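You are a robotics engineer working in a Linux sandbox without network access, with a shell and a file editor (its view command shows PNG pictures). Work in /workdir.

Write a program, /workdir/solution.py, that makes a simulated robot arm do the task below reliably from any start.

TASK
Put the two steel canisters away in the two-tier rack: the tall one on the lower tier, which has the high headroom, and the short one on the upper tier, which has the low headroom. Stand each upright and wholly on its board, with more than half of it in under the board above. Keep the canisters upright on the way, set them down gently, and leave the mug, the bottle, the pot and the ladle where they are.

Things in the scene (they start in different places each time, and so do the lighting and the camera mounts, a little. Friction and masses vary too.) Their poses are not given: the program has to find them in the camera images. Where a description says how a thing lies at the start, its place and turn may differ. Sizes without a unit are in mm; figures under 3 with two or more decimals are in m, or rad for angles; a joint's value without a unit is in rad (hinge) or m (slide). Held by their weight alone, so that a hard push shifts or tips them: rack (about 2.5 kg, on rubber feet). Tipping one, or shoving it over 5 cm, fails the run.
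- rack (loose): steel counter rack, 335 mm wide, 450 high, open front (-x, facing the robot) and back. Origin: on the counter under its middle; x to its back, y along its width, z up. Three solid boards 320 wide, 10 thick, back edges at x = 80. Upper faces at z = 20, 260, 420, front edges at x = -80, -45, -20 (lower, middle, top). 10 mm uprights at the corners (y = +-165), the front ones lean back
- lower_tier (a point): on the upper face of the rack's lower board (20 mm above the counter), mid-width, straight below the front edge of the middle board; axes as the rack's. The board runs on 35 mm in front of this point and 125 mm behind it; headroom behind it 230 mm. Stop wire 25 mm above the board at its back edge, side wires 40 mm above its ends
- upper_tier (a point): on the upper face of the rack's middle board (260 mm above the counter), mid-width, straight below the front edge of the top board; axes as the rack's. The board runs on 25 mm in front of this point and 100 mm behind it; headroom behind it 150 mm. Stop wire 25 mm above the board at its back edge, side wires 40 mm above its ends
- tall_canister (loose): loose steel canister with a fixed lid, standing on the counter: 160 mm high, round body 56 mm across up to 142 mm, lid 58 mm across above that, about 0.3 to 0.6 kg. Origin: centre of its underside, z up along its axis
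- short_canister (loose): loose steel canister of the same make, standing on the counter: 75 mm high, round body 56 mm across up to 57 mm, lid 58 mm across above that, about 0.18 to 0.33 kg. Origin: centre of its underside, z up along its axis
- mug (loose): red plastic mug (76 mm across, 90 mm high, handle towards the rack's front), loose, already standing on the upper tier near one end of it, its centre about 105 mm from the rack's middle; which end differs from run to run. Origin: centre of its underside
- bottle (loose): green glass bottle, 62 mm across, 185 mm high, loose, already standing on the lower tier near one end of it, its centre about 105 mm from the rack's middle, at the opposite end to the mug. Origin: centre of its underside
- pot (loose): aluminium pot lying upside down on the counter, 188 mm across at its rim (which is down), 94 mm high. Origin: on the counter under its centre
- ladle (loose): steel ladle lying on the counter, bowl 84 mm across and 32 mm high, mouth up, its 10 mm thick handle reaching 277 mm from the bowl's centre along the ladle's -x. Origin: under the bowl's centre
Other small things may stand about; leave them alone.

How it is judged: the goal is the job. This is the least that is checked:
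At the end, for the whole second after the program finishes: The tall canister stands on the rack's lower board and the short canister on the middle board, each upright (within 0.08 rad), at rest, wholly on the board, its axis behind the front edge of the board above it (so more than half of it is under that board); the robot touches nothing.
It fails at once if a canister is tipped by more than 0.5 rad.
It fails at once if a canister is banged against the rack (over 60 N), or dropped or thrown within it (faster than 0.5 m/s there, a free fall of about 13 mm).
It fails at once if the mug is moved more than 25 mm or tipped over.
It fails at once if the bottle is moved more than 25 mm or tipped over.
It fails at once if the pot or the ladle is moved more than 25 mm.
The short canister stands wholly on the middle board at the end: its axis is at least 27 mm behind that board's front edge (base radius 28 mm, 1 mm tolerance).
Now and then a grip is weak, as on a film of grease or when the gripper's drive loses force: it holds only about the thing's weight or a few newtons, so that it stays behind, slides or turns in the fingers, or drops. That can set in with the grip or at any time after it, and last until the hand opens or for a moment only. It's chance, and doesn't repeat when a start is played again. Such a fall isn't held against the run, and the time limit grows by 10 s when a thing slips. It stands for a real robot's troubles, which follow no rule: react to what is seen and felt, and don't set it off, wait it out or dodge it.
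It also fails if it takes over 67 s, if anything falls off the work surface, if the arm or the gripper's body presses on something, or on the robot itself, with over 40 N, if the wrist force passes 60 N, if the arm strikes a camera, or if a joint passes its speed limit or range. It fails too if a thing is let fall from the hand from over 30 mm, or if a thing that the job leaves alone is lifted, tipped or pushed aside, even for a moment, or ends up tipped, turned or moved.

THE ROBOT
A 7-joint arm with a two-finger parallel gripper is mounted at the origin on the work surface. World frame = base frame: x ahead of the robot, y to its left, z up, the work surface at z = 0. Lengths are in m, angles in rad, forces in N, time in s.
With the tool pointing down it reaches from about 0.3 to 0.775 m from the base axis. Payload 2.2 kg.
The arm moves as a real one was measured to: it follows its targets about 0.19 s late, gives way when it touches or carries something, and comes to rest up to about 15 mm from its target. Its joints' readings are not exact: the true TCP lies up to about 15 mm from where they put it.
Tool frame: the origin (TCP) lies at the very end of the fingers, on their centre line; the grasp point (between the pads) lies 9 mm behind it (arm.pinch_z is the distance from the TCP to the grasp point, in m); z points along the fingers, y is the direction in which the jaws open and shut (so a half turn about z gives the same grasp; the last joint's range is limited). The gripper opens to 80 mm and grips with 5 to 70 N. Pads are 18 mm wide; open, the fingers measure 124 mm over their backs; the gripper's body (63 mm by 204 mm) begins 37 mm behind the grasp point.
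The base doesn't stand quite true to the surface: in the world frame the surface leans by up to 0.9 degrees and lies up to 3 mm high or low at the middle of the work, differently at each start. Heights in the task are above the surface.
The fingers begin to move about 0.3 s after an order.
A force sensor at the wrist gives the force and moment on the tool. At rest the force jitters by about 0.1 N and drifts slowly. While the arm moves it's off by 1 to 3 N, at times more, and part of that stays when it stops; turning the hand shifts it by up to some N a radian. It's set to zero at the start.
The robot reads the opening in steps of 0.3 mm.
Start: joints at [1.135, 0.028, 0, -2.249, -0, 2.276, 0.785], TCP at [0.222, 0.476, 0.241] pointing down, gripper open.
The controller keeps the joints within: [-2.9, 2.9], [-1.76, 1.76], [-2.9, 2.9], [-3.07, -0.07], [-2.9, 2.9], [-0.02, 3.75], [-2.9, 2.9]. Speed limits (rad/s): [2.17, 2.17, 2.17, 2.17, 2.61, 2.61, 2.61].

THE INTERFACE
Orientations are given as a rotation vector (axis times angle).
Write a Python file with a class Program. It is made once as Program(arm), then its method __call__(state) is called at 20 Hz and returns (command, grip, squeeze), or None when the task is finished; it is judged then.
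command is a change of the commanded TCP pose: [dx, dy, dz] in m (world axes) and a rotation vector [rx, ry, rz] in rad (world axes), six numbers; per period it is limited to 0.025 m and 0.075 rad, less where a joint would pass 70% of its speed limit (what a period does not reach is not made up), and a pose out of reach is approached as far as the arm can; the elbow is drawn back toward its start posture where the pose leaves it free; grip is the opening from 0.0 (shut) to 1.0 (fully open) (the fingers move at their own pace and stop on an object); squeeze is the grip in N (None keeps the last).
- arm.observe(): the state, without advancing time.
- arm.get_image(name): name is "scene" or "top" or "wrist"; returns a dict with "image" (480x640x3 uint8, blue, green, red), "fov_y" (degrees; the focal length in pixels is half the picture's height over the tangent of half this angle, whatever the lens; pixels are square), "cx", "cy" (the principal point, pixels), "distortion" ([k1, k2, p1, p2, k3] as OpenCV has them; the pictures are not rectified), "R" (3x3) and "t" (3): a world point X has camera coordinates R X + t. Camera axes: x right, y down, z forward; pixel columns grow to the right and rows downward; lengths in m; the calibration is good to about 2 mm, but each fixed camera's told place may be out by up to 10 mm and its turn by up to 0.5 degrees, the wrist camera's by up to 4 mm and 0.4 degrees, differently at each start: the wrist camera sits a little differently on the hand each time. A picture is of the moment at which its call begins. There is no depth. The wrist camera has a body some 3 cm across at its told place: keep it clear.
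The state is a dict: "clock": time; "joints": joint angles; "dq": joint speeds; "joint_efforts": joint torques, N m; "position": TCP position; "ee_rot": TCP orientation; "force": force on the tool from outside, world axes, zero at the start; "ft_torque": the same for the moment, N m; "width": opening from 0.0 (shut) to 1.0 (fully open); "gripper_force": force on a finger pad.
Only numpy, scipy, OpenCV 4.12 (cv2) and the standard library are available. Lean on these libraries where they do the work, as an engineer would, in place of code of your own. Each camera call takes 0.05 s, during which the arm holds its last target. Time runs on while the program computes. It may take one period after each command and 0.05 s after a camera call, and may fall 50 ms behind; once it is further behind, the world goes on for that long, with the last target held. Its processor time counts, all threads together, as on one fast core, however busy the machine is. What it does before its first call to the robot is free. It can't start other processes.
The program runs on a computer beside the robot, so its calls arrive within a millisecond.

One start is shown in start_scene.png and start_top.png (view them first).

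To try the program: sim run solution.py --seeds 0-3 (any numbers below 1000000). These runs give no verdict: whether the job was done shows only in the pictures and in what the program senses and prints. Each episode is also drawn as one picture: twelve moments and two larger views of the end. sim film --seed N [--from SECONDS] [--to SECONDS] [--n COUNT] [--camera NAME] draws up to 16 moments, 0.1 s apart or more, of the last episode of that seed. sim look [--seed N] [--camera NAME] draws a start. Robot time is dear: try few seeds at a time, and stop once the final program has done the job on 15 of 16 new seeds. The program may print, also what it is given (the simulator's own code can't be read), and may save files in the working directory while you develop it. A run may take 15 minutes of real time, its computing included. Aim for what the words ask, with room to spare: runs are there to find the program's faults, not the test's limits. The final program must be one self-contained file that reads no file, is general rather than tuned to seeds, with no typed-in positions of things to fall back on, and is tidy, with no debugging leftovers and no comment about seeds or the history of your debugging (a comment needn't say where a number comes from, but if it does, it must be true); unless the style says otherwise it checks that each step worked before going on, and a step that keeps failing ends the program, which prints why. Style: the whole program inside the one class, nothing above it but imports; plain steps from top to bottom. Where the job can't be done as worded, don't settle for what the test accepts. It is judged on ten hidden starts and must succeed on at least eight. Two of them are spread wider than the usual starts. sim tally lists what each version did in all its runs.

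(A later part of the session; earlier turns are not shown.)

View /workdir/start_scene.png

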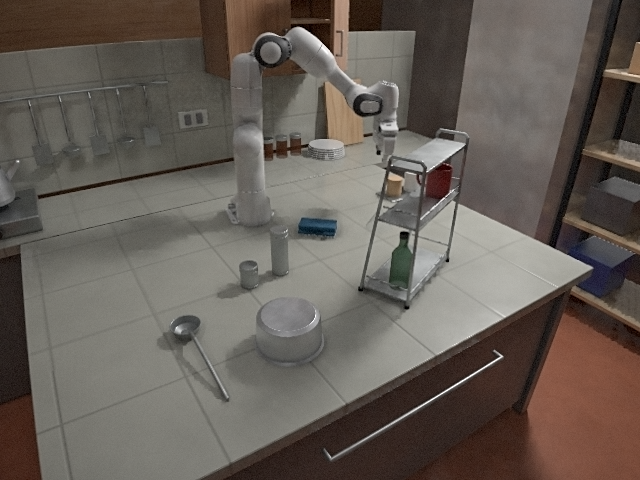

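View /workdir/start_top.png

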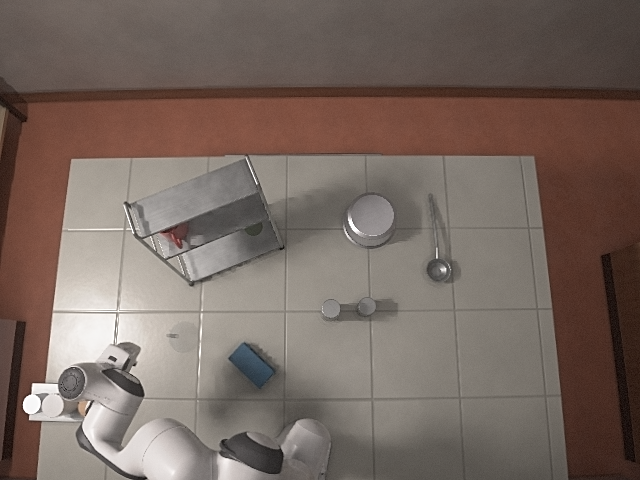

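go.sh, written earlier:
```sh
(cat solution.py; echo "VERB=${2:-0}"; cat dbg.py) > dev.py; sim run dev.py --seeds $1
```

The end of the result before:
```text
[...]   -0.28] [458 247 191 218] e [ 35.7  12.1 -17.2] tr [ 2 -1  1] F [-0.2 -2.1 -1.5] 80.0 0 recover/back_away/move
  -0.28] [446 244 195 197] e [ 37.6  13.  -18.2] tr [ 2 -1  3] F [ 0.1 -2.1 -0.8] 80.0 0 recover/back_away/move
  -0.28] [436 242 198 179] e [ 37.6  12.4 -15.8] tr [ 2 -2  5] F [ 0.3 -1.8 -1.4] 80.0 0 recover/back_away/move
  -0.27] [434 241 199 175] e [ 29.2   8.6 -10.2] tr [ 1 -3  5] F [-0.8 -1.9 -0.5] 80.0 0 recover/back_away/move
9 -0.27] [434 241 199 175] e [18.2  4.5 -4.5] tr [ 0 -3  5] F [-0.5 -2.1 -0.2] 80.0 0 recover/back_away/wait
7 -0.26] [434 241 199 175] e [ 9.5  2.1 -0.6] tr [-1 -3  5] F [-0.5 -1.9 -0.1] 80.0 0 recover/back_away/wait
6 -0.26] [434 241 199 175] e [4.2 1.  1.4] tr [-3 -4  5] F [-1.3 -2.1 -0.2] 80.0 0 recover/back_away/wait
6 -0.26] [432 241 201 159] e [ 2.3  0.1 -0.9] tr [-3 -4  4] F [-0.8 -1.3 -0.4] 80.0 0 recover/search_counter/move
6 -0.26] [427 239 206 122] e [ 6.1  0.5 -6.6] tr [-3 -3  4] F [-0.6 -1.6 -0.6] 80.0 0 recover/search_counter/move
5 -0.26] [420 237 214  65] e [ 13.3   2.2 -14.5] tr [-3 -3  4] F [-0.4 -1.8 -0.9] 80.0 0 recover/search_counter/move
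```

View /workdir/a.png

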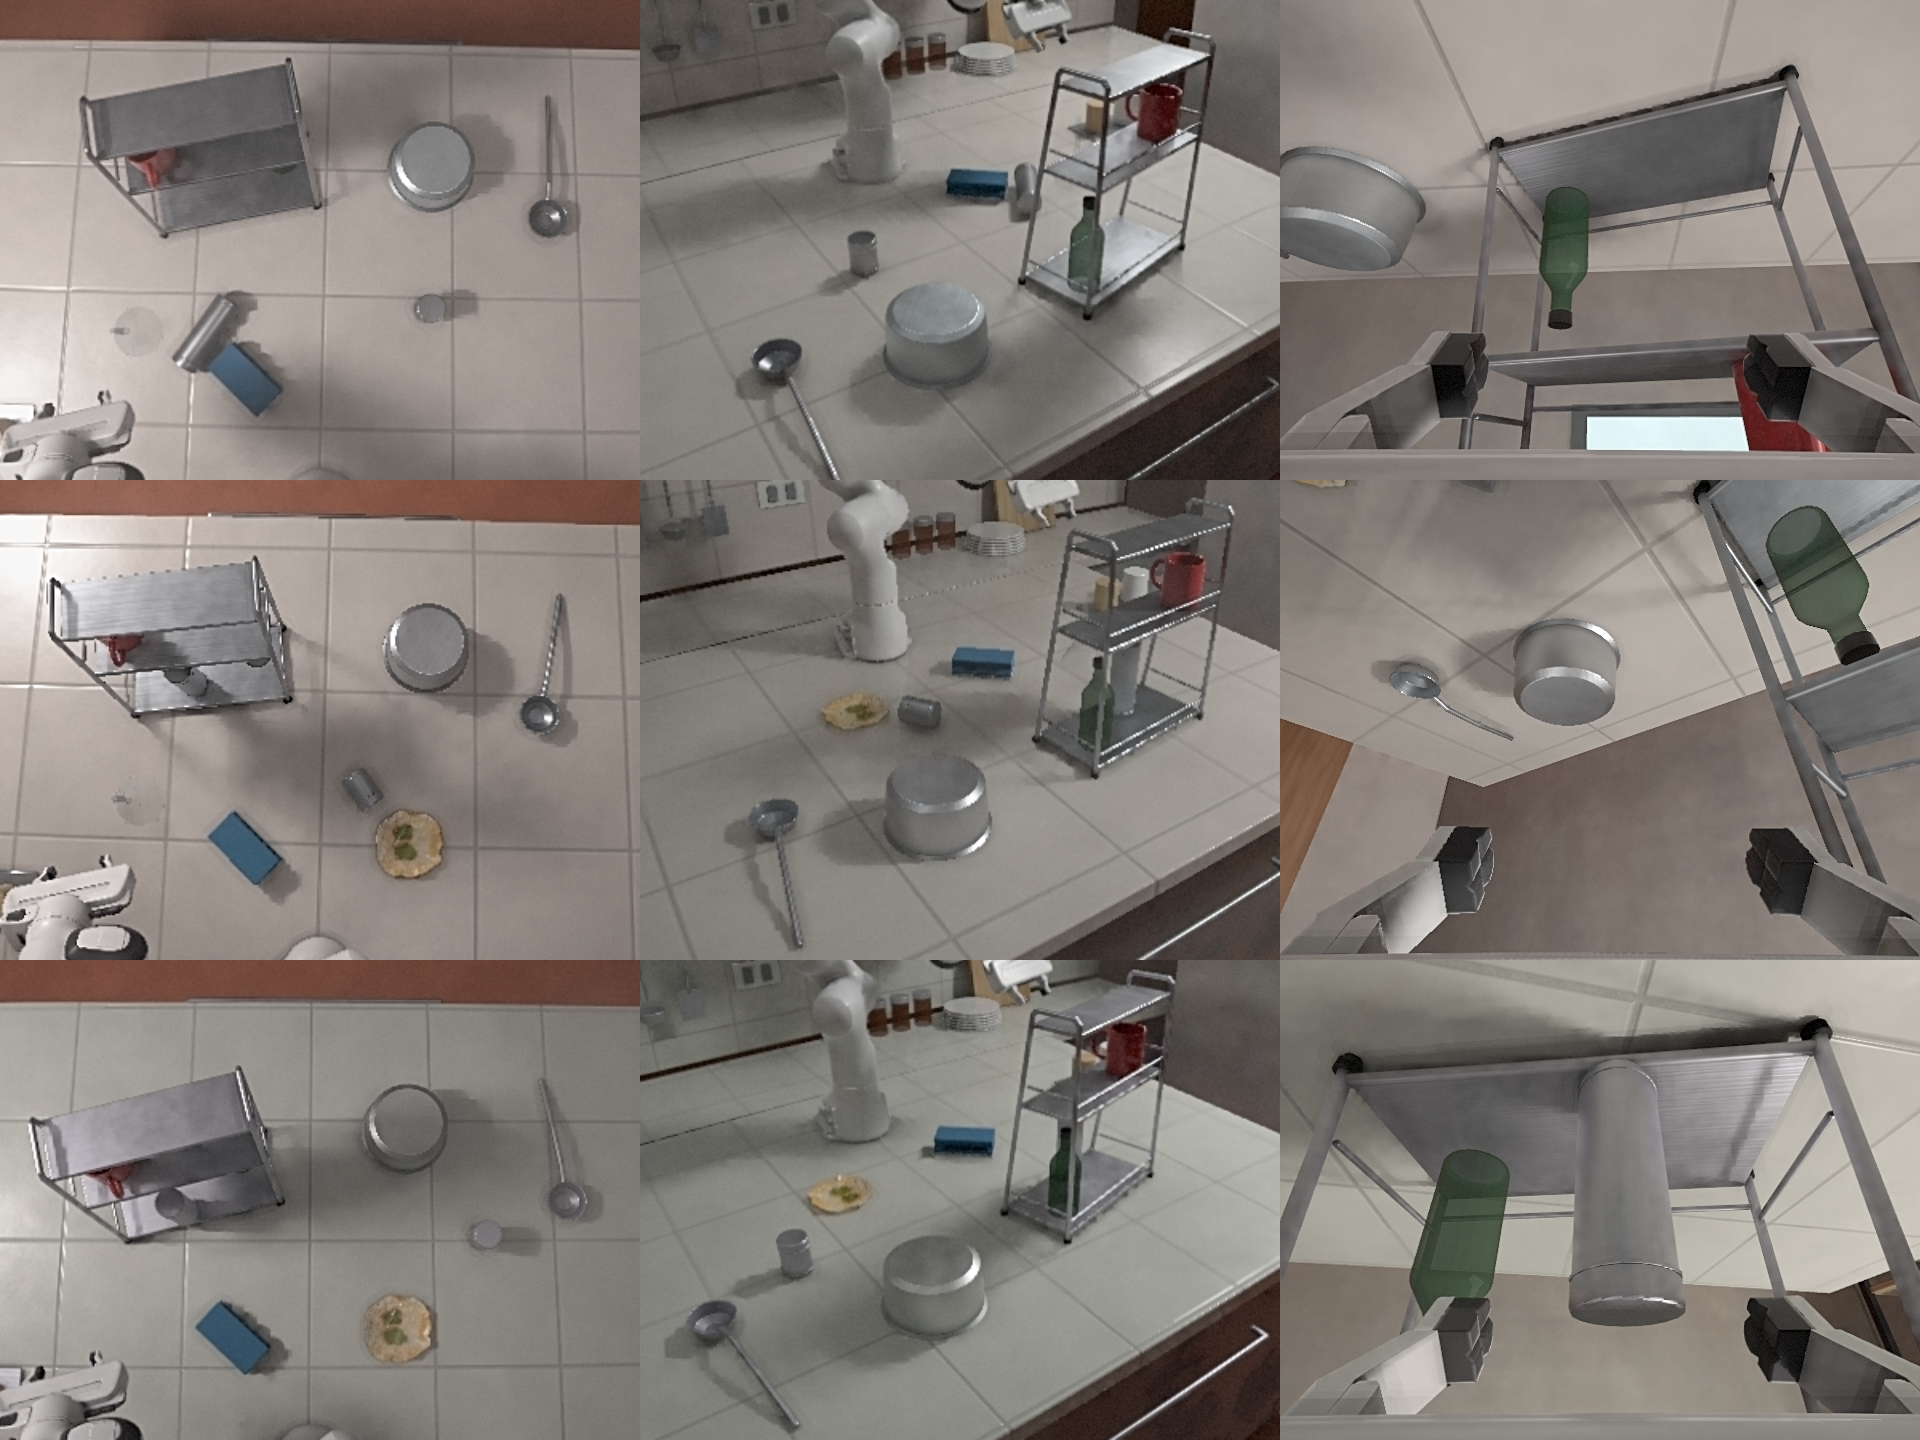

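```bash
cd /workdir && wc solution.py && cat -n solution.py | sed -n 1,420p
```

```bash
cd /workdir && cat -n solution.py | sed -n 421,900p; cat dbg.py go.sh
```

```text
  788  4631 42424 solution.py
     1	from collections import deque
     2	from types import SimpleNamespace
     3	
     4	import cv2
     5	import numpy as np
     6	from scipy import ndimage, optimize
     7	from scipy.spatial.transform import Rotation
     8	from scipy.stats import qmc
     9	
    10	
    11	class Program:
    12	    """Puts the tall canister on the rack's lower tier and the short one on its upper tier.
    13	
    14	    A canister is held by its lid, the hand pitched forward with its camera underneath, so
    15	    that the hand slopes away from the board above. Things are found by matching their
    16	    outlines to the edges in the pictures: roughly with the fixed cameras, then closely with
    17	    the wrist camera, which cancels the errors of the joint readings.
    18	
    19	    A hand pose is [x, y, z, heading, roll, pitch] of the grasp point, pitch counted down from
    20	    level. Steps are generators that yield one command per period; a step whose check fails
    21	    raises RuntimeError.
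    22	    """
    23	
    24	    PERIOD = 0.05
    25	    LAG = 0.32                    # how far behind its target the arm is allowed to run
    26	    SPEED_LIMITS = np.array([2.17] * 4 + [2.61] * 3)
    27	    ATTEMPTS = 4
    28	    RADIUS = 0.029                # of a canister's lid
    29	    GRIP_DEPTH = 0.014            # grasp point below the top of the lid
    30	    SQUEEZE = 55.0
    31	    OPEN = 0.08
    32	    SHUT = 0.052                  # only just under the lid's size, so a slipping canister isn't squeezed out
    33	    PITCH = np.radians(50)
    34	    TRAVEL_HEIGHT = 0.26          # of the grasp point
    35	    TRAVEL_SKEW = -0.8            # heading less bearing that keeps the wrist off its singularity
    36	    LANE = -0.18                  # rack x along which the hand travels past the rack
    37	    SIDESTEP = 0.028              # from the rack's middle, away from the mug or the bottle
    38	    BOARDS = ((0.02, -0.08), (0.26, -0.045), (0.42, -0.02))    # upper face z, front edge x
    39	
    40	    def __init__(self, arm):
    41	        self.arm = arm
    42	        self.tall = self.canister("tall", height=0.160, tier=0, inset=0.014)
    43	        self.short = self.canister("short", height=0.075, tier=1, inset=0.016)
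    44	        self.on_counter = [self.tall, self.short]
    45	        self.rack_lines = self.rack_model()
    46	        self.hand_points = self.hand_model()
    47	        self.camera_shift = np.zeros(3)
    48	        self.mug_vote = 0.0
    49	        self.jaws = self.OPEN
    50	        self.held = None
    51	        self.steps = self.job()
    52	
    53	    def canister(self, name, height, tier, inset):
    54	        """A canister and its tier in the rack's frame; its axis is to end `inset` behind the edge above."""
    55	        (board, front), (above, lip) = self.BOARDS[tier:tier + 2]
    56	        return SimpleNamespace(name=name, height=height, board=board, front=front, lip=lip,
    57	                               headroom=above - 0.01 - board, depth=lip + inset,
    58	                               place=None,             # centre of its underside
    59	                               offset=np.zeros(3))     # where the top camera puts it, less `place`
    60	
    61	    def __call__(self, state):
    62	        self.state = state
    63	        command = next(self.steps, None)
    64	        return None if command is None else (command, self.jaws / self.OPEN, self.SQUEEZE)
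    65	
    66	    # ------------------------------------------------------------------ the job
    67	
    68	    def job(self):
    69	        self.start_tracking()
    70	        try:
    71	            self.calibrate_wrist_camera()
    72	            self.survey()
    73	            order = [self.tall, self.short]
    74	            if self.blocks_lower_tier(self.short.place):
    75	                order.reverse()
    76	            for can in order:
    77	                yield from self.put_away(can)
    78	            print("Both canisters are put away.")
    79	        except RuntimeError as error:
    80	            print(f"Giving up: {error}.")
    81	
    82	    def put_away(self, can):
    83	        for attempt in range(self.ATTEMPTS):
    84	            try:
    85	                if attempt:
    86	                    yield from self.recover(can)
    87	                if not self.over_board(can, can.place):
    88	                    yield from self.fetch(can)
    89	                    yield from self.carry_to_rack(can)
    90	                    yield from self.insert(can)
    91	                elif not self.is_home(can):
    92	                    yield from self.regrasp_on_board(can)
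    93	                    yield from self.insert(can)
    94	                yield from self.back_away(can)
    95	                self.inspect(can)
    96	                self.on_counter.remove(can)
    97	                return
    98	            except RuntimeError as error:
    99	                print(f"{self.state['clock']:.1f} s, {can.name} canister: {error}.")
   100	        raise RuntimeError(f"the {can.name} canister failed {self.ATTEMPTS} times")
   101	
   102	    def fetch(self, can):
   103	        heading, room = self.best_heading(can, self.PITCH)
   104	        if room < 0.018:
   105	            yield from self.move_to_open_ground(can)
   106	            heading, _ = self.best_heading(can, self.PITCH)
   107	        yield from self.pick(can, heading, self.PITCH)
   108	
   109	    def move_to_open_ground(self, can):
   110	        """Takes a hemmed-in canister from above and stands it where the pitched hand has room."""
   111	        options = [(*self.best_heading(can, pitch), pitch) for pitch in np.radians([90, 72])]
   112	        heading, room, pitch = max(options, key=lambda option: option[1])
   113	        if room < 0:
   114	            raise RuntimeError("the hand has no room to take it")
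   115	        shift = self.open_ground(can, heading, pitch) - (can.place + can.offset)
   116	        yield from self.pick(can, heading, pitch)
   117	        yield from self.move(self.pose + [*shift[:2], -0.008, 0, 0, 0], speed=0.15, force=7.0)
   118	        yield from self.settle(0.005)
   119	        yield from self.set_down(can, can.place[2])
   120	        yield from self.back_away(can)
   121	
   122	    def pick(self, can, heading, pitch):
   123	        def pose(back):
   124	            return self.grasp_pose(can, can.place, heading, pitch, back)
   125	
   126	        path = [pose(0.075)]
   127	        if np.linalg.norm(path[0][:3] - self.pose[:3]) > 0.07 or self.pose[5] < pitch - 0.2:
   128	            above = self.raised(path[0])
   129	            path = [*self.route(self.pose, above), above, *path]
   130	        yield from self.move(*path, speed=0.35, turn=1.1)
   131	        yield from self.settle(0.008)
   132	        found = self.locate(can, can.place, 0.035)
   133	        can.place, can.offset = found, can.offset + can.place - found
   134	        yield from self.move(pose(0.055), pose(0.03), speed=0.12, force=7.0)
   135	        yield from self.settle(0.004)
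   136	        can.place = self.locate(can, can.place, 0.008)
   137	        yield from self.take(can, pose(0.0), lift=0.022)
   138	
   139	    def regrasp_on_board(self, can):
   140	        grasp = self.grasp_pose(can, can.place, self.pose[3], self.PITCH)
   141	        yield from self.move(grasp + [*self.rack.turn.apply([-0.035, 0, 0]), 0, 0, 0], speed=0.1, force=4.5)
   142	        yield from self.settle(0.004)
   143	        can.place = self.locate(can, can.place, 0.008)
   144	        yield from self.take(can, self.grasp_pose(can, can.place, self.pose[3], self.PITCH), lift=0.007)
   145	
   146	    def take(self, can, grasp, lift):
   147	        """Closes the jaws on the lid, lifts a little and sees that the canister has come along."""
   148	        yield from self.move(grasp, speed=0.08, force=4.5)
   149	        yield from self.settle(0.002)
   150	        self.empty_force = np.mean(self.forces, axis=0)[2]
   151	        yield from self.set_jaws(self.SHUT)
   152	        if not self.pinching() or self.opening() > 2 * self.RADIUS + 0.005:
   153	            raise RuntimeError("the jaws did not close on it")
   154	        upright = self.tool().turn.inv() * Rotation.from_euler("Z", grasp[3])
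   155	        self.held = SimpleNamespace(can=can, origin=self.into(self.tool(), can.place), turn=upright,
   156	                                    taken_at=grasp, taken_from=can.place, watched=True)
   157	        self.measure_hold(can)
   158	        yield from self.move(self.pose + [0, 0, lift, 0, 0, 0], speed=0.1)
   159	        yield from self.wait(0.3)
   160	        if self.measure_hold(can) > 0.005:
   161	            raise RuntimeError("it slipped on lifting")
   162	
   163	    def carry_to_rack(self, can):
   164	        above = self.raised(self.pose)
   165	        front = self.tier_pose(can, -0.135, 0.055, inside=False)
   166	        yield from self.move(above, *self.route(above, front), front)
   167	        yield from self.settle(0.008)
   168	        self.locate_rack(can, 0.03)
   169	        yield from self.move(self.tier_pose(can, can.depth - 0.05, 0.016), speed=0.1, turn=0.35, force=6.0)
   170	        yield from self.settle(0.005)
   171	        self.locate_rack(can, 0.008)
   172	
   173	    def insert(self, can):
   174	        """Slides the canister in just above its board and sets it down."""
   175	        for _ in range(3):
   176	            end = self.tier_pose(can, self.deepest(can, 0.006), 0.006)
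   177	            yield from self.move(0.6 * self.pose + 0.4 * end + [0, 0, 0.6 * (end[2] - self.pose[2]), 0, 0, 0], end,
   178	                                 speed=0.06, turn=0.2, force=4.5)
   179	            yield from self.settle(0.003)
   180	            if self.measure_hold(can) < 0.004:
   181	                break
   182	        yield from self.set_down(can, self.board_height(can))
   183	
   184	    def set_down(self, can, surface):
   185	        """Lowers the held canister until it is felt to stand on the surface at that height, and lets go."""
   186	        self.held.watched = False
   187	        carrying = np.mean(self.forces, axis=0)[2]
   188	        standing = np.clip(self.empty_force - 1.0, carrying + 2.0, carrying + 4.0)
   189	        for _ in range(100):
   190	            gap = self.held_frame().origin[2] - surface
   191	            if gap < -0.005 or min(self.forces[-1][2], self.forces[-2][2]) > standing:
   192	                break
   193	            yield from self.send(self.pose - [0, 0, 0.018 * self.PERIOD, 0, 0, 0])
   194	        self.measure_hold(can)
   195	        can.place = self.held_frame().origin
   196	        if can.place[2] - surface > 0.01:
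   197	            raise RuntimeError("it was stopped above the surface")
   198	        self.held = None
   199	        self.stay(self.tool().origin[2] - 0.001)
   200	        yield from self.set_jaws(self.OPEN)
   201	
   202	    def back_away(self, can):
   203	        """Draws the open hand off the canister, to where the wrist camera sees all of it."""
   204	        if np.linalg.norm(self.into(self.tool(), can.place + [0, 0, can.height])) > 0.06:
   205	            return
   206	        x, y, _ = self.into(self.rack, self.pose[:3])
   207	        if x > -0.11 and abs(y) < 0.12:
   208	            step = self.rack.turn.apply([-0.075, 0, 0.025])
   209	            easing = np.clip(self.pose[3] - self.bearing(self.pose) + 0.3, 0, 0.35) * (not self.wrist_bent_back())
   210	        else:
   211	            step, easing = self.orientation(self.pose).apply([0, 0, -0.075]), 0
   212	        yield from self.move(self.pose + [*0.3 * step, 0, 0, 0], self.pose + [*step, -easing, 0, 0], speed=0.14, turn=0.5)
   213	        yield from self.wait(0.3)
   214	
   215	    def inspect(self, can):
   216	        view = self.look("wrist")
   217	        can.place = self.locate(can, can.place, 0.012, view)
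   218	        self.fit_rack(view, can, 0.008)
   219	        inset = 1000 * (self.into(self.rack, can.place)[0] - can.lip)
   220	        if not self.is_home(can):
   221	            raise RuntimeError(f"it stands only {inset:.0f} mm behind the edge above")
   222	        print(f"{self.state['clock']:.1f} s, {can.name} canister: stands {inset:.0f} mm behind the edge above.")
   223	
   224	    def recover(self, can):
   225	        """After a failed step: empties the hand and finds out where the canister stands."""
   226	        self.stay(self.tool().origin[2])
   227	        if self.held and self.pinching():
   228	            yield from self.put_back(can)
   229	        elif self.held:
   230	            can.place, self.held = self.held_frame().origin, None
   231	        yield from self.set_jaws(self.OPEN)
   232	        yield from self.back_away(can)
   233	        if self.over_board(can, can.place):
   234	            guess, reach = np.r_[can.place[:2], self.board_height(can)], 0.04
   235	        else:
   236	            guess, reach = np.r_[can.place[:2], self.rack.origin[2]], 0.09
   237	        try:
   238	            can.place = self.locate(can, guess, reach, least=0.37)
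   239	        except RuntimeError:
   240	            yield from self.search_counter(can)
   241	
   242	    def put_back(self, can):
   243	        """Stands the held canister on what is just beneath it, or else where it was taken from."""
   244	        self.held.watched = False
   245	        surface = self.surface_beneath()
   246	        if surface is None:
   247	            clear = self.into(self.rack, self.pose[:3])
   248	            clear[0] = min(clear[0], -0.135)
   249	            clear, above = np.r_[self.out_of(self.rack, clear), self.pose[3:]], self.raised(self.held.taken_at)
   250	            yield from self.move(clear, *self.route(clear, above), above, self.held.taken_at + [0, 0, 0.03, 0, 0, 0])
   251	            yield from self.settle(0.005)
   252	            surface = self.held.taken_from[2]
   253	        yield from self.set_down(can, surface)
   254	
   255	    def search_counter(self, can):
   256	        """Swings the arm out of the fixed cameras' way and looks for the lost canister."""
   257	        aside = np.r_[0.45 * np.cos(1.1), 0.45 * np.sin(1.1), 0.33, 1.1 + self.TRAVEL_SKEW, 0, self.PITCH]
   258	        yield from self.move(*self.route(self.pose, aside), speed=0.35, turn=1.1)
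   259	        yield from self.wait(0.2)
   260	        self.top_view = self.look("top")
   261	        places, scores = self.canister_map(can, self.top_view, self.look("scene"))
   262	        for other in self.on_counter:
   263	            if other is not can:
   264	                scores[np.linalg.norm((places - other.place - other.offset)[:, :2], axis=1) < 0.05] = -1
   265	        can.place, can.offset = places[np.argmax(scores)], np.zeros(3)
   266	        if scores.max() < 0.5:
   267	            raise RuntimeError("it is not seen standing on the counter")
   268	
   269	    # ------------------------------------------------------------------ planning
   270	
   271	    def grasp_pose(self, can, place, heading, pitch, back=0.0):
   272	        pose = np.r_[place + [0, 0, can.height - self.GRIP_DEPTH], heading, 0, pitch]
   273	        pose[:3] -= self.orientation(pose).apply([0, 0, back])
   274	        return pose
   275	
   276	    def raised(self, pose):
   277	        return np.r_[pose[:2], max(pose[2], self.TRAVEL_HEIGHT - 0.02), pose[3:]]
   278	
   279	    def route(self, start, end):
   280	        """Poses that swing the hand round the base from near `start` to near `end`."""
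   281	        first, last, lead = self.lane_pose(start), self.lane_pose(end), []
   282	        if self.wrist_bent_back() and not self.held:
   283	            # Turning aside now would swing the elbow out; pointing the hand down first straightens the wrist.
   284	            first[5] = np.radians(75)
   285	            lead = [np.r_[first[:3], start[3], 0, first[5]]]
   286	        poses = np.linspace(first, last, 5)
   287	        reach = np.linspace(np.linalg.norm(first[:2]), np.linalg.norm(last[:2]), 5)
   288	        poses[:, :2] *= (reach / np.linalg.norm(poses[:, :2], axis=1))[:, None]
   289	        return lead + [self.lane_pose(pose) for pose in poses]
   290	
   291	    def wrist_bent_back(self):
   292	        """Whether a long reach to the lower tier has left the wrist bent up past the forearm's line."""
   293	        _, _, swivel, _, twist, bend, _ = self.state["joints"]
   294	        return bend > 3.1 and (twist > -1.55 or swivel < 0)
   295	
   296	    def lane_pose(self, pose):
   297	        """The pose near `pose` from which the hand can travel sideways past everything."""
   298	        point = self.into(self.rack, np.r_[pose[:2], max(pose[2], self.TRAVEL_HEIGHT)])
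   299	        point[0] = min(point[0], self.LANE)
   300	        point = self.out_of(self.rack, point)
   301	        return np.r_[point, min(pose[3], self.bearing(point) + self.TRAVEL_SKEW), 0, pose[5]]
   302	
   303	    def tier_pose(self, can, depth, lift, inside=True):
   304	        """The pose that holds the canister upright, `lift` above its board, its axis at rack x = `depth`."""
   305	        away = np.sign(self.mug_vote) * (1 if can is self.tall else -1)
   306	        base = self.out_of(self.rack, [depth, away * self.SIDESTEP if inside else 0, can.board + lift])
   307	        turn = self.rack.turn * Rotation.from_euler("Z", -self.easing(base, inside)) * self.held.turn.inv()
   308	        return np.r_[base - turn.apply(self.held.origin), self.angles(turn)]
   309	
   310	    def easing(self, point, inside=True):
   311	        """How far to turn the hand right of square to the rack; the wrist runs out of range to the left."""
   312	        skew = self.rack.turn.as_euler("ZXY")[0] - self.bearing(point)
   313	        return np.clip(skew - 0.03, 0, 0.09) if inside else np.clip(skew + 0.2, 0, 0.4)
   314	
   315	    def deepest(self, can, lift):
   316	        """The rack x to take the canister to: as planned, or less if the hand would near the board above."""
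   317	        pitch = self.angles(self.held.turn.inv())[2]
   318	        ahead, _, height = self.held.turn.inv().apply(-self.held.origin)
   319	        ahead += 0.05 * self.easing(self.pose)    # a turned hand leads with one of its ends
   320	        clearance = 0.0315 + 0.007                # half the hand's thickness, and a margin
   321	        limit = can.lip - ahead + ((can.headroom - lift - height) * np.cos(pitch) - clearance) / np.sin(pitch)
   322	        return np.clip(limit, can.front + 0.018, can.depth)
   323	
   324	    def best_heading(self, can, pitch):
   325	        """The heading to grasp with, among those the wrist can take, and the room it leaves."""
   326	        place = can.place + can.offset
   327	        skews = np.arange(-1.5 if pitch == self.PITCH else -2.9, 0.25 if pitch > 1.5 else -0.25, 0.1)
   328	        rooms = np.array([self.room(can, place, self.bearing(place) + skew, pitch) for skew in skews])
   329	        best = np.argmax(np.minimum(rooms, 0.045) - 0.01 * np.abs(skews - self.TRAVEL_SKEW))
   330	        return self.bearing(place) + skews[best], rooms[best]
   331	
   332	    def room(self, can, place, heading, pitch):
   333	        """The room that the hand has as it comes in to grasp the canister at `place`."""
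   334	        pose = self.grasp_pose(can, np.r_[place[:2], 0], heading, pitch)
   335	        sweep = np.vstack([self.hand_points - [0, 0, back] for back in (0, 0.04, 0.085)])
   336	        return self.gap(can, self.orientation(pose).apply(sweep) + pose[:3])
   337	
   338	    def gap(self, can, points):
   339	        """The least distance from the points to the rack, the pot and the other canister."""
   340	        round_things = [(self.pot, 0.09, 0.094)]
   341	        round_things += [(other.place + other.offset, self.RADIUS, other.height)
   342	                         for other in self.on_counter if other is not can]
   343	        gaps = [np.maximum(np.linalg.norm(points[:, :2] - centre[:2], axis=1) - radius, points[:, 2] - height)
   344	                for centre, radius, height in round_things]
   345	        x, y, z = self.into(self.rack_from_top, points).T
   346	        gaps.append(np.max([0.15 * z - 0.09 - x, np.abs(y) - 0.172, z - 0.45], axis=0))
   347	        return np.min(gaps)
   348	
   349	    def open_ground(self, can, heading, pitch):
   350	        """The nearest bare spot that this grasp can bring the canister to, with room for the pitched hand."""
   351	        spots = self.grid(np.arange(0.35, 0.6, 0.025), np.arange(-0.4, 0.2, 0.025), [0])
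   352	        patch = self.grid(*[np.linspace(-0.045, 0.045, 15)] * 2, [0])
   353	        pixels = self.project(self.top_view, spots[:, None] + patch).astype(np.float32)
   354	        clutter = cv2.remap(np.linalg.norm(self.top_view.edges, axis=2), pixels, None, cv2.INTER_LINEAR).mean(axis=1)
   355	        start = np.r_[(can.place + can.offset)[:2], 0]
   356	        for spot in spots[np.argsort(np.linalg.norm(spots - start, axis=1) + 2 * clutter)]:
   357	            way = np.linspace(start, spot, 7)[1:]
   358	            if (0.43 < np.linalg.norm(spot) < 0.6 and not self.blocks_lower_tier(spot)
   359	                    and self.gap(can, way) > self.RADIUS + 0.012
   360	                    and self.room(can, spot, self.bearing(spot) + self.TRAVEL_SKEW, self.PITCH) > 0.035
   361	                    and all(self.room(can, point, heading, pitch) > 0.002 for point in way)):
   362	                return spot
   363	        raise RuntimeError("there is no open ground to move it to")
   364	
   365	    def blocks_lower_tier(self, place):
   366	        x, y, _ = self.into(self.rack, place)
   367	        return x > self.LANE - 0.08 and abs(y) < 0.13
   368	
   369	    def over_board(self, can, place):
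   370	        x, y, z = self.into(self.rack, place)
   371	        return x > can.front + 0.008 and abs(y) < 0.13 and z > can.board - 0.02
   372	
   373	    def board_height(self, can):
   374	        return self.out_of(self.rack, [can.depth, 0, can.board])[2]
   375	
   376	    def surface_beneath(self):
   377	        """The height of the board or bare counter just beneath the held canister, or None."""
   378	        base, start = self.held_frame().origin, self.held.taken_from
   379	        if self.over_board(self.held.can, base):
   380	            return self.board_height(self.held.can)
   381	        x, y, _ = self.into(self.rack, base)
   382	        clear = x < -0.12 or abs(y) > 0.21 or np.linalg.norm((base - start)[:2]) < 0.015
   383	        return start[2] if clear and base[2] < start[2] + 0.045 else None
   384	
   385	    def is_home(self, can):
   386	        x, _, z = self.into(self.rack, can.place)
   387	        return x > can.lip + 0.007 and abs(z - can.board) < 0.008
   388	
   389	    # ------------------------------------------------------------------ moving
   390	
   391	    def start_tracking(self):
   392	        tool = self.tool()
   393	        self.pose = np.r_[tool.origin, self.angles(tool.turn)]
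   394	        self.ordered = SimpleNamespace(origin=np.array(self.state["position"]), turn=tool.turn)
   395	        self.targets = deque([np.r_[self.state["clock"], self.pose]], maxlen=10)
   396	        self.forces = deque([self.state["force"]] * 4, maxlen=4)
   397	        self.trim = np.zeros(6)
   398	
   399	    def error_to(self, pose):
   400	        tool = self.tool()
   401	        return np.r_[pose[:3] - tool.origin, (self.orientation(pose) * tool.turn.inv()).as_rotvec()]
   402	
   403	    def send(self, pose):
   404	        """One period with `pose` as the target, with PI feedback against the joints' friction and sag."""
   405	        self.pose = pose
   406	        self.targets.append(np.r_[self.state["clock"], pose])
   407	        times, *columns = np.transpose(self.targets)
   408	        due = np.array([np.interp(self.state["clock"] - self.LAG, times, column) for column in columns])
   409	        limit = np.repeat([0.01, 0.03], 3)
   410	        error = np.clip(self.error_to(due), -limit, limit)
   411	        self.trim = np.clip(self.trim + 0.14 * error, -8 * limit, 8 * limit)
   412	        correction = self.trim + 0.35 * error
   413	        turn = Rotation.from_rotvec(correction[3:]) * self.orientation(pose)
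   414	        tip = pose[:3] + correction[:3] + turn.apply([0, 0, self.arm.pinch_z])
   415	        command = np.r_[tip - self.ordered.origin, (turn * self.ordered.turn.inv()).as_rotvec()]
   416	        command /= max(1, np.linalg.norm(command[:3]) / 0.025, np.linalg.norm(command[3:]) / 0.075)
   417	        self.ordered.origin = self.ordered.origin + command[:3]
   418	        self.ordered.turn = Rotation.from_rotvec(command[3:]) * self.ordered.turn
   419	        yield command
   420	        self.forces.append(self.state["force"])
```

```text
   421	        if self.held:
   422	            self.watch_grip()
   423	
   424	    def watch_grip(self):
   425	        """Objects when the canister is gone, or is weakly held where it can be stood down at once."""
   426	        if not self.pinching():
   427	            raise RuntimeError("it left the jaws")
   428	        weak = self.state["gripper_force"] < 0.6 * self.SQUEEZE
   429	        if weak and self.held.watched and self.surface_beneath() is not None:
   430	            raise RuntimeError("the grip went weak")
   431	
   432	    def stay(self, height):
   433	        """Makes the place where the hand has come to, at that height, its target."""
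   434	        self.pose = np.r_[self.tool().origin[:2], height, self.pose[3:]]
   435	        self.targets.clear()
   436	
   437	    def wait(self, seconds):
   438	        for _ in range(round(seconds / self.PERIOD)):
   439	            yield from self.send(self.pose)
   440	
   441	    def move(self, *poses, speed=0.25, turn=0.9, force=12.0):
   442	        """Follows straight legs through `poses`, corners rounded, slowing down when a joint gets fast."""
   443	        path = np.array([self.pose, *poses])
   444	        legs = np.diff(path, axis=0)
   445	        lengths = np.hypot(np.linalg.norm(legs[:, :3], axis=1) / speed, np.linalg.norm(legs[:, 3:], axis=1) / turn)
   446	        times = np.r_[0, np.cumsum(lengths + 1e-6)]
   447	        window = 9 if speed > 0.15 else 3
   448	        ticks = np.arange(1 - window // 2, times[-1] / self.PERIOD + window // 2 + 1) * self.PERIOD
   449	        track = np.array([np.interp(ticks, times, values) for values in path.T]).T
   450	        rest = np.mean(self.forces, axis=0)
   451	        track = ndimage.uniform_filter1d(track, window, axis=0, mode="nearest")
   452	        progress, pace = -1.0, 1.0
   453	        while progress < len(track) - 1:
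   454	            hurried = np.max(np.abs(self.state["dq"]) / self.SPEED_LIMITS) > 0.5
   455	            pace = max(0.85 * pace, 0.3) if hurried else min(pace + 0.08, 1.0)
   456	            progress += pace
   457	            yield from self.send(np.array([np.interp(progress, range(len(track)), values) for values in track.T]))
   458	            change = np.mean(self.forces, axis=0) - rest
   459	            change[2] = min(change[2], 0) if self.held else change[2]    # a slipping canister only lightens the hand
   460	            if np.linalg.norm(change) > force:
   461	                raise RuntimeError("the hand met something")
   462	
   463	    def settle(self, tolerance):
   464	        """Waits until the arm's readings agree with the pose asked for."""
   465	        yield from self.wait(0.15)
   466	        steady = 0
   467	        for _ in range(36):
   468	            yield from self.send(self.pose)
   469	            error = self.error_to(self.pose)
   470	            close = np.linalg.norm(error[:3]) < tolerance and np.linalg.norm(error[3:]) < 0.01 + 4 * tolerance
   471	            steady = steady + 1 if close else 0
   472	            if steady == 2:
   473	                return
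   474	        if np.linalg.norm(error[:3]) > tolerance + 0.003:
   475	            raise RuntimeError("the arm did not reach its target")
   476	
   477	    def set_jaws(self, opening):
   478	        """Opens the jaws fully, or shuts them until they stop."""
   479	        self.jaws = opening
   480	        for _ in range(30):
   481	            before = self.opening()
   482	            if opening == self.OPEN and before > self.OPEN - 0.003:
   483	                return
   484	            yield from self.wait(0.1)
   485	            if opening == self.SHUT and before < self.OPEN - 0.005 and before - self.opening() < 0.0005:
   486	                return
   487	        raise RuntimeError("the jaws did not finish moving")
   488	
   489	    # ------------------------------------------------------------------ frames
   490	
   491	    @staticmethod
   492	    def orientation(pose):
   493	        return Rotation.from_euler("ZXY", [pose[3], pose[4], pose[5] + np.pi / 2])
   494	
   495	    @staticmethod
   496	    def angles(turn):
   497	        return (turn * Rotation.from_euler("Y", -np.pi / 2)).as_euler("ZXY")
   498	
   499	    @staticmethod
   500	    def bearing(point):
   501	        return np.arctan2(point[1], point[0])
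   502	
   503	    @staticmethod
   504	    def into(frame, points):
   505	        return frame.turn.inv().apply(points - frame.origin)
   506	
   507	    @staticmethod
   508	    def out_of(frame, points):
   509	        return frame.origin + frame.turn.apply(points)
   510	
   511	    def tool(self):
   512	        """The hand's frame, its origin at the grasp point."""
   513	        turn = Rotation.from_rotvec(self.state["ee_rot"])
   514	        return SimpleNamespace(origin=self.state["position"] - turn.apply([0, 0, self.arm.pinch_z]), turn=turn)
   515	
   516	    def held_frame(self):
   517	        """The held canister's frame: origin under it, z along its axis, y along the jaws' travel."""
   518	        tool = self.tool()
   519	        return SimpleNamespace(origin=self.out_of(tool, self.held.origin), turn=tool.turn * self.held.turn)
   520	
   521	    def opening(self):
   522	        return self.OPEN * self.state["width"]
   523	
   524	    def pinching(self):
   525	        return self.opening() > self.SHUT + 0.0015
   526	
   527	    # ------------------------------------------------------------------ finding things
   528	
   529	    def calibrate_wrist_camera(self):
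   530	        """Finds how far the wrist camera sits from its told place, from the open fingers' pads."""
   531	        view = self.look("wrist")
   532	        corners = np.array([[8, 43, 6], [8, 49.7, 6], [8, 49.7, -8.2], [-10.4, 49.7, -8.2], [-10.4, 42, -8.2]]) / 1000
   533	        lines = [(a * side, b * side, 0, 0.0015) for side in ([1, 1, 1], [1, -1, 1])
   534	                 for a, b in zip(corners, corners[1:])]
   535	        points, directions, _ = self.sample_lines(lines)
   536	        view = self.seen_from(self.tool(), view)
   537	        shift, score = self.search(
   538	            lambda shifts, blur: self.support(view, points + shifts[:, None], directions, blur),
   539	            np.zeros(3), [0.006] * 3)
   540	        if score > 0.3:
   541	            self.camera_shift = -shift
   542	
   543	    def survey(self):
   544	        """Finds the rack, the pot and the canisters roughly, in the frame of the top camera."""
   545	        top, scene = self.look("top"), self.look("scene")
   546	        self.top_view = top
   547	        poses = self.grid(np.arange(0.5, 0.85, 0.02), np.arange(-0.1, 0.48, 0.02), [0], [0], [0],
   548	                          np.arange(-0.4, 0.9, 0.1))
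   549	        rough = tuple(part[::3] for part in self.rack_lines)
   550	        pose = poses[np.argmax(self.rack_support(top, poses, np.zeros(3), 3, rough))]
   551	        pose, score = self.search(lambda p, blur: self.rack_support(top, p, np.zeros(3), blur / 1.5),
   552	                                  pose, [0.025, 0.025, 0, 0, 0, 0.12], samples=512)
   553	        if score < 0.15:
   554	            raise RuntimeError("the rack was not found")
   555	        self.rack = self.rack_from_top = SimpleNamespace(origin=pose[:3], turn=Rotation.from_rotvec(pose[3:]))
   556	        self.vote_on_mug(top)
   557	        self.vote_on_mug(scene)
   558	
   559	        places = self.grid(np.arange(0.35, 0.9, 0.008), np.arange(-0.6, 0.3, 0.008), [0])
   560	        pot = self.round_outline(top, places, [(0.094, 0, False), (0.086, 0.078, True), (0.07, 0.094, True)], 8)
   561	        self.pot = places[np.argmax(self.support(top, *pot, 1.5))]
   562	
   563	        places, tall = self.canister_map(self.tall, top, scene)
   564	        _, short = self.canister_map(self.short, top, scene)
   565	        pairs = []
   566	        for first, second in ((tall, short), (short, tall)):
   567	            i = np.argmax(first)
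   568	            j = np.argmax(second - 9 * (np.linalg.norm(places - places[i], axis=1) < 0.055))
   569	            pairs.append((first[i] + second[j], (i, j) if first is tall else (j, i)))
   570	        for can, index in zip((self.tall, self.short), max(pairs)[1]):
   571	            can.place = places[index]
   572	
   573	    def canister_map(self, can, top, scene):
   574	        """Places on the counter, and how well both fixed cameras support the canister at each."""
   575	        xs, ys = np.arange(0.3, 0.76, 0.005), np.arange(-0.56, 0.4, 0.005)
   576	        places = self.grid(xs, ys, [0])
   577	        above, aside = (self.support(view, *self.canister_outline(view, can, places, count=5), 1.0)
   578	                        for view in (top, scene))
   579	        aside = ndimage.maximum_filter(aside.reshape(len(xs), len(ys)), 11).ravel()
   580	        x, y, _ = self.into(self.rack_from_top, places).T
   581	        taken = (np.linalg.norm(places - self.pot, axis=1) < 0.11) | ((x > -0.095) & (np.abs(y) < 0.185))
   582	        return places, np.where(taken, -1, above + aside)
   583	
   584	    def vote_on_mug(self, view):
   585	        """Adds evidence that the red mug is at the rack's +y end and the green bottle at the other."""
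   586	        patch = self.grid([-0.01, 0.01, 0.03], np.linspace(-0.025, 0.025, 7), np.linspace(0.01, 0.08, 7))
   587	        for end in (1, -1):
   588	            for centre, channel in (([0, 0.105 * end, 0.26], 2), ([0, -0.105 * end, 0.04], 1)):
   589	                pixels = self.project(view, self.out_of(self.rack, patch + centre))[None].astype(np.float32)
   590	                colour = cv2.remap(view.image, pixels, None, cv2.INTER_NEAREST)[0] + 10.0
   591	                others = np.delete(colour, channel, axis=1).max(axis=1)
   592	                self.mug_vote += end * np.mean(colour[:, channel] > (1.7 if channel == 2 else 1.12) * others)
   593	
   594	    def locate(self, can, guess, reach, view=None, least=0.28):
   595	        """The centre of the standing canister's underside, as the wrist camera sees it."""
   596	        view = view or self.look("wrist")
   597	        place, score = self.search(
   598	            lambda places, blur: self.support(view, *self.canister_outline(view, can, places), blur),
   599	            guess, [reach, reach, min(reach, 0.025)], samples=8192 if reach > 0.05 else 2048 if reach > 0.02 else 512)
   600	        if score < least:
   601	            raise RuntimeError("it is not standing where it was expected")
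   602	        return place
   603	
   604	    def measure_hold(self, can, view=None):
   605	        """Measures anew how the canister sits in the hand; returns how far its underside has moved."""
   606	        view = self.seen_from(self.held_frame(), view or self.look("wrist"))
   607	        pads = np.array([0, 0, can.height - self.GRIP_DEPTH])
   608	        points, directions = self.canister_outline(view, can, np.zeros((1, 3)))
   609	
   610	        def score(moves, blur):
   611	            turns = Rotation.from_rotvec(moves[:, 3:] * [0, 1, 0]).as_matrix().transpose(0, 2, 1)
   612	            return self.support(view, (points - pads) @ turns + pads + moves[:, None, :3], directions @ turns, blur)
   613	
   614	        move, best = self.search(score, np.array([0, 0, -0.008, 0]), [0.008, 0.008, 0.014, 0])
   615	        if np.linalg.norm(move) > 0.003 or best < 0.35:
   616	            turned, better = self.search(score, np.array([0, 0, -0.008, 0]), [0.008, 0.006, 0.014, 0.3], samples=4096)
   617	            if better > best + 0.05 and abs(turned[3]) > 0.05:
   618	                move, best = turned, better
   619	        if best < 0.2:
   620	            raise RuntimeError("it is not seen in the jaws")
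   621	        tilt = Rotation.from_euler("Y", move[3])
   622	        shift = pads + move[:3] - tilt.apply(pads)
   623	        self.held.origin, self.held.turn = self.out_of(self.held, shift), self.held.turn * tilt
   624	        return np.linalg.norm(shift)
   625	
   626	    def locate_rack(self, can, reach):
   627	        """Measures the hold and finds the rack in the same wrist picture."""
   628	        view = self.look("wrist")
   629	        slip = self.measure_hold(can, view)
   630	        if slip > 0.004:
   631	            print(f"{self.state['clock']:.1f} s, {can.name} canister: moved {1000 * slip:.0f} mm in the jaws.")
   632	        near = self.seen_from(self.held_frame(), view)
   633	        outline = self.project(near, self.canister_outline(near, can, np.zeros((1, 3)))[0][0])
   634	        hidden = np.zeros(view.edges.shape[:2], np.uint8)
   635	        cv2.fillConvexPoly(hidden, cv2.convexHull(outline.astype(np.int32)), 1)
   636	        view.edges[cv2.dilate(hidden, np.ones((11, 11))) > 0] = 0
   637	        self.fit_rack(view, can, reach)
   638	        self.vote_on_mug(view)
   639	
   640	    def fit_rack(self, view, can, reach):
   641	        """Corrects the rack's frame from the part of a wrist picture that the fingers leave free."""
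   642	        fingertips = int(self.project(view, self.out_of(self.tool(), [0.008, 0, 0.006]))[1])
   643	        view.edges[fingertips - 3:] = 0
   644	        view.blurred.clear()
   645	        pivot = np.array([can.depth, 0, can.board])
   646	        guess = np.r_[self.out_of(self.rack, pivot), self.rack.turn.as_rotvec()]
   647	        tilt = 0.01 + 0.7 * reach
   648	        pose, score = self.search(lambda poses, blur: self.rack_support(view, poses, pivot, blur),
   649	                                  guess, [reach] * 3 + [tilt, tilt, 1.5 * tilt], samples=2048 if reach > 0.01 else 512)
   650	        if score < 0.07:
   651	            raise RuntimeError("the rack is not where it was expected")
   652	        turn = Rotation.from_rotvec(pose[3:])
   653	        self.rack = SimpleNamespace(origin=pose[:3] - turn.apply(pivot), turn=turn)
   654	
   655	    # ------------------------------------------------------------------ matching outlines to pictures
   656	
   657	    def look(self, name):
   658	        """A rectified picture with its thinned edges, each as (cos, sin) of twice its direction."""
   659	        self.state = self.arm.observe()
   660	        shot = self.arm.get_image(name)
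   661	        height, width = shot["image"].shape[:2]
   662	        focal = height / 2 / np.tan(np.radians(shot["fov_y"]) / 2)
   663	        lens = np.array([[focal, 0, shot["cx"]], [0, focal, shot["cy"]], [0, 0, 1]])
   664	        maps = cv2.initUndistortRectifyMap(lens, np.asarray(shot["distortion"]), None, lens, (width, height), cv2.CV_16SC2)
   665	        image = cv2.remap(shot["image"], *maps, cv2.INTER_LINEAR, borderMode=cv2.BORDER_REPLICATE)
   666	        grey = cv2.cvtColor(image, cv2.COLOR_BGR2GRAY).astype(np.float32)
   667	        grey = cv2.GaussianBlur(100 * np.log(grey + 20), (0, 0), 0.7)
   668	        gx, gy = cv2.Sobel(grey, -1, 1, 0, scale=1 / 8), cv2.Sobel(grey, -1, 0, 1, scale=1 / 8)
   669	        ridge = cv2.Canny((50 * gx).astype(np.int16), (50 * gy).astype(np.int16), 25, 25, L2gradient=True) > 0
   670	        weight = ridge / (gx * gx + gy * gy + 1.5 ** 2)
   671	        eye = -np.asarray(shot["R"]).T @ shot["t"]
   672	        if name == "wrist":
   673	            eye = eye + self.tool().turn.apply(self.camera_shift)
   674	        return SimpleNamespace(image=image, eye=eye, matrix=lens @ shot["R"], blurred={},
   675	                               edges=cv2.merge([(gy * gy - gx * gx) * weight, -2 * gx * gy * weight]))
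   676	
   677	    def seen_from(self, frame, view):
   678	        """The same picture, for points given in that frame."""
   679	        return SimpleNamespace(**{**vars(view), "eye": self.into(frame, view.eye),
   680	                                  "matrix": view.matrix @ frame.turn.as_matrix()})
   681	
   682	    @staticmethod
   683	    def project(view, points):
   684	        rays = (points - view.eye) @ view.matrix.T
   685	        return rays[..., :2] / np.maximum(rays[..., 2:], 1e-3)
   686	
   687	    def support(self, view, points, directions, blur):
   688	        """For each outline (a row of points), how much of it has an edge running the same way."""
   689	        if blur not in view.blurred:
   690	            view.blurred[blur] = cv2.GaussianBlur(view.edges, (0, 0), blur) * (2.5 * blur)
   691	        pixels = self.project(view, points)
   692	        along = self.project(view, points + 1e-3 * directions) - pixels
   693	        edges = cv2.remap(view.blurred[blur], pixels.astype(np.float32), None, cv2.INTER_LINEAR)
   694	        u, v = along[..., 0], along[..., 1]
   695	        agreement = (edges[..., 0] * (u * u - v * v) + edges[..., 1] * 2 * u * v) / (u * u + v * v + 1e-12)
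   696	        return np.tanh(agreement).mean(axis=-1)
   697	
   698	    @staticmethod
   699	    def search(score, guess, reach, samples=1024):
   700	        """The best-scoring parameters within `reach` of `guess`, going from blurred to sharp edges."""
   701	        reach = np.asarray(reach)
   702	        trials = 2 * qmc.Sobol(len(guess), rng=0).random(samples) - 1
   703	        trials = trials[np.argsort(-score(guess + trials * reach, 4.0))[:32]]
   704	        for blur in (2.0, 1.0):
   705	            result = optimize.differential_evolution(
   706	                lambda x: -score(guess + x.T * reach, blur), [(-1.2, 1.2)] * len(guess), init=trials,
   707	                strategy="randtobest1bin", mutation=(0.4, 0.9), recombination=0.9, maxiter=18, tol=0.002,
   708	                rng=0, polish=False, vectorized=True, updating="deferred")
   709	            trials = result.population
   710	        return guess + result.x * reach, -result.fun
   711	
   712	    @staticmethod
   713	    def grid(*axes):
   714	        return np.stack(np.meshgrid(*axes, indexing="ij"), axis=-1).reshape(-1, len(axes)).astype(float)
   715	
   716	    # ------------------------------------------------------------------ shapes
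   717	
   718	    @staticmethod
   719	    def sample_lines(lines):
   720	        """Points, directions and rod radii along lines given as (start, end, radius, spacing)."""
   721	        rows = []
   722	        for start, end, radius, spacing in lines:
   723	            span = np.subtract(end, start)
   724	            length = np.linalg.norm(span)
   725	            count = round(length / spacing)
   726	            rows += [np.r_[start + span * (i + 0.5) / count, span / length, radius] for i in range(count)]
   727	        rows = np.array(rows)
   728	        return rows[:, :3], rows[:, 3:6], rows[:, 6:]
   729	
   730	    def rack_model(self):
   731	        """The boards' edges and, with a signed radius, both flanks of the uprights and wires."""
   732	        lines = []
   733	        for z, front in self.BOARDS:
   734	            lines += [((front, -0.15, h), (front, 0.15, h), 0, 0.04) for h in (z, z - 0.01)]
   735	            lines += [((0.08, -0.15, z), (0.08, 0.15, z), 0, 0.03)]
   736	            lines += [((front, y, z), (0.08, y, z), 0, 0.018) for y in (-0.16, 0.16)]
   737	        for flank in (-1, 1):
   738	            for z, front in self.BOARDS[:2]:
   739	                lines += [((0.08, -0.15, z + 0.025), (0.08, 0.15, z + 0.025), 0.0025 * flank, 0.04)]
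   740	                lines += [((front + 0.01, y, z + 0.04), (0.07, y, z + 0.04), 0.0025 * flank, 0.025)
   741	                          for y in (-0.165, 0.165)]
   742	            for y in (-0.165, 0.165):
   743	                lines += [((-0.079, y, 0.02), (-0.022, y, 0.42), 0.005 * flank, 0.025),
   744	                          ((0.079, y, 0.02), (0.079, y, 0.42), 0.005 * flank, 0.025)]
   745	        return self.sample_lines(lines)
   746	
   747	    def rack_support(self, view, poses, pivot, blur, lines=None):
   748	        """Support for rack poses, each the place of the rack point `pivot` and a rotation vector."""
   749	        points, directions, radii = lines or self.rack_lines
   750	        middle = poses.mean(axis=0)
   751	        eye = Rotation.from_rotvec(middle[3:]).inv().apply(view.eye - middle[:3]) + pivot
   752	        across = np.cross(directions, eye - points)
   753	        points = points - pivot + radii * across / np.linalg.norm(across, axis=1, keepdims=True)
   754	        turns = Rotation.from_rotvec(poses[:, 3:]).as_matrix().transpose(0, 2, 1)
   755	        return self.support(view, points @ turns + poses[:, None, :3], directions @ turns, blur)
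   756	
   757	    @staticmethod
   758	    def round_outline(view, places, rings, count, side=None):
   759	        """Outlines of an upright round thing: rings (radius, z, seen whole) and sides (radius, top)."""
   760	        towards = view.eye[:2] - places[:, :2]
   761	        facing = np.arctan2(towards[:, 1:], towards[:, :1])
   762	        flank = np.arccos(np.minimum(rings[0][0] / np.linalg.norm(towards, axis=1, keepdims=True), 1))
   763	        spread = np.linspace(-0.9, 0.9, count)
   764	        points, directions = [], []
   765	        for radius, z, whole in rings:
   766	            angle = facing + (np.arange(2 * count) * np.pi / count if whole else flank * spread)
   767	            points.append(np.dstack([radius * np.cos(angle), radius * np.sin(angle), np.full_like(angle, z)]))
   768	            directions.append(np.dstack([-np.sin(angle), np.cos(angle), np.zeros_like(angle)]))
   769	        for sign in (-1, 1) if side else ():
   770	            angle = facing + sign * flank
   771	            points.append(np.dstack(np.broadcast_arrays(
   772	                side[0] * np.cos(angle), side[0] * np.sin(angle), side[1] * (spread + 1) / 2)))
   773	            directions.append(np.broadcast_to([0, 0, 1], points[-1].shape))
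   774	        return np.hstack(points) + places[:, None], np.hstack(directions)
   775	
   776	    def canister_outline(self, view, can, places, count=14):
   777	        rings = [(0.028, 0, False), (0.0285, 0.009, False),
   778	                 (self.RADIUS, can.height - 0.0165, False), (self.RADIUS, can.height, True)]
   779	        return self.round_outline(view, places, rings, count, side=(0.028, can.height - 0.018))
   780	
   781	    def hand_model(self):
   782	        """Points that fill out the open fingers, the gripper's body, the camera and the wrist."""
   783	        fingers = self.grid([-0.011, 0.011], [-0.062, -0.04, 0.04, 0.062], [0.009, -0.015, -0.037])
   784	        body = self.grid([-0.032, 0, 0.032], np.linspace(-0.102, 0.102, 11), np.linspace(-0.037, -0.13, 5))
   785	        camera = self.grid([0.05, 0.088], [-0.025, -0.006, 0.013], [-0.065, -0.103])
   786	        angle, z = self.grid(np.arange(8) * np.pi / 4, np.linspace(-0.15, -0.3, 4)).T
   787	        wrist = np.c_[0.06 * np.cos(angle), 0.06 * np.sin(angle), z]
   788	        return np.vstack([fingers, body, camera, wrist])

import pickle as _pk, time as _tm, glob as _gl, sys as _sy, os as _os
_Base=Program
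class Program(_Base):
    def __init__(s,arm):
        s._log=[];s._holds=[];s._shots=[];s._fits=[]
        class A:
            pinch_z=arm.pinch_z
            def observe(a): return arm.observe()
            def get_image(a,n):
                d=arm.get_image(n); s._shots.append((n,d,s.state)); return d
        super().__init__(A())
    def search(s,score,guess,reach,samples=1024):
        t=_tm.process_time();x,sc=_Base.search(score,guess,reach,samples)
        who=_sy._getframe(1).f_code.co_name;who2=_sy._getframe(2).f_code.co_name
        s._fits.append((len(s._shots)-1,who,who2,np.array(guess),np.array(reach),x,sc,getattr(_sy._getframe(1).f_locals.get('can'),'name',None)));s._holds.append(s.held and s.held_frame())
        if VERB: print(' %.1f %s/%s sc %.2f d'%(s.state['clock'],who2,who,sc),((x-guess)*1e3).round(1),'%.2fs'%(_tm.process_time()-t))
        return x,sc
    def survey(s):
        super().survey();print('rack',s.rack.origin.round(3),s.rack.turn.as_rotvec()[2].round(2),'tall',s.tall.place[:2].round(3),'short',s.short.place[:2].round(3),'pot',s.pot[:2].round(3),'vote %.2f'%s.mug_vote)
    def __call__(s,st):
        try: r=super().__call__(st)
        except Exception:
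            import traceback;traceback.print_exc(file=_sy.stdout);r=None
        g=s.steps;names=[]
        while g is not None and g.gi_frame is not None: names.append(g.gi_code.co_name);g=g.gi_yieldfrom
        s._log.append((st,s.pose.copy(),s.trim.copy(),'/'.join(names[2:-1])))
        nm='/'.join(names[2:-1])
        if FAULT and r is not None:
            ph,cn,dl=FAULT[0]
            if s.held and s.held.can.name==cn and ph in nm and not hasattr(s,'_t0'): s._t0=st['clock']+dl
            if hasattr(s,'_t0') and s._t0<=st['clock']<s._t0+.12: r=(r[0],.78,r[2])
        if r is None or st['clock']>90:
            s.arm.get_image('scene');s.arm.get_image('top')
            Q=np.array([l[0]['joints'] for l in s._log])
            w=[(round(l[0]['clock'],1),round(l[0]['gripper_force'])) for l in s._log if 53.5<l[0]['width']*80<57.5 and l[0]['gripper_force']<45 and 'jaws' not in l[3]]
            if w: print('WEAK',w[0],w[-1],len(w))
            n=len(_gl.glob('/workdir/d/r*.pkl'))
            print('log r%03d'%n,'q5min %.2f q6max %.2f q4min %.2f q7min %.2f |q3| %.2f vote %.1f'%(Q[:,4].min(),Q[:,5].max(),Q[:,3].min(),Q[:,6].min(),abs(Q[:,2]).max(),s.mug_vote))
            _pk.dump((s._log,s._shots,s._fits,s.camera_shift,s._holds),open('/workdir/d/r%03d.pkl'%n,'wb'));return None
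        return r
(cat solution.py; echo "VERB=${2:-0}"; echo "FAULT=[$3]"; cat dbg.py) > dev.py; sim run dev.py --seeds $1 | grep -v -e drawn
```

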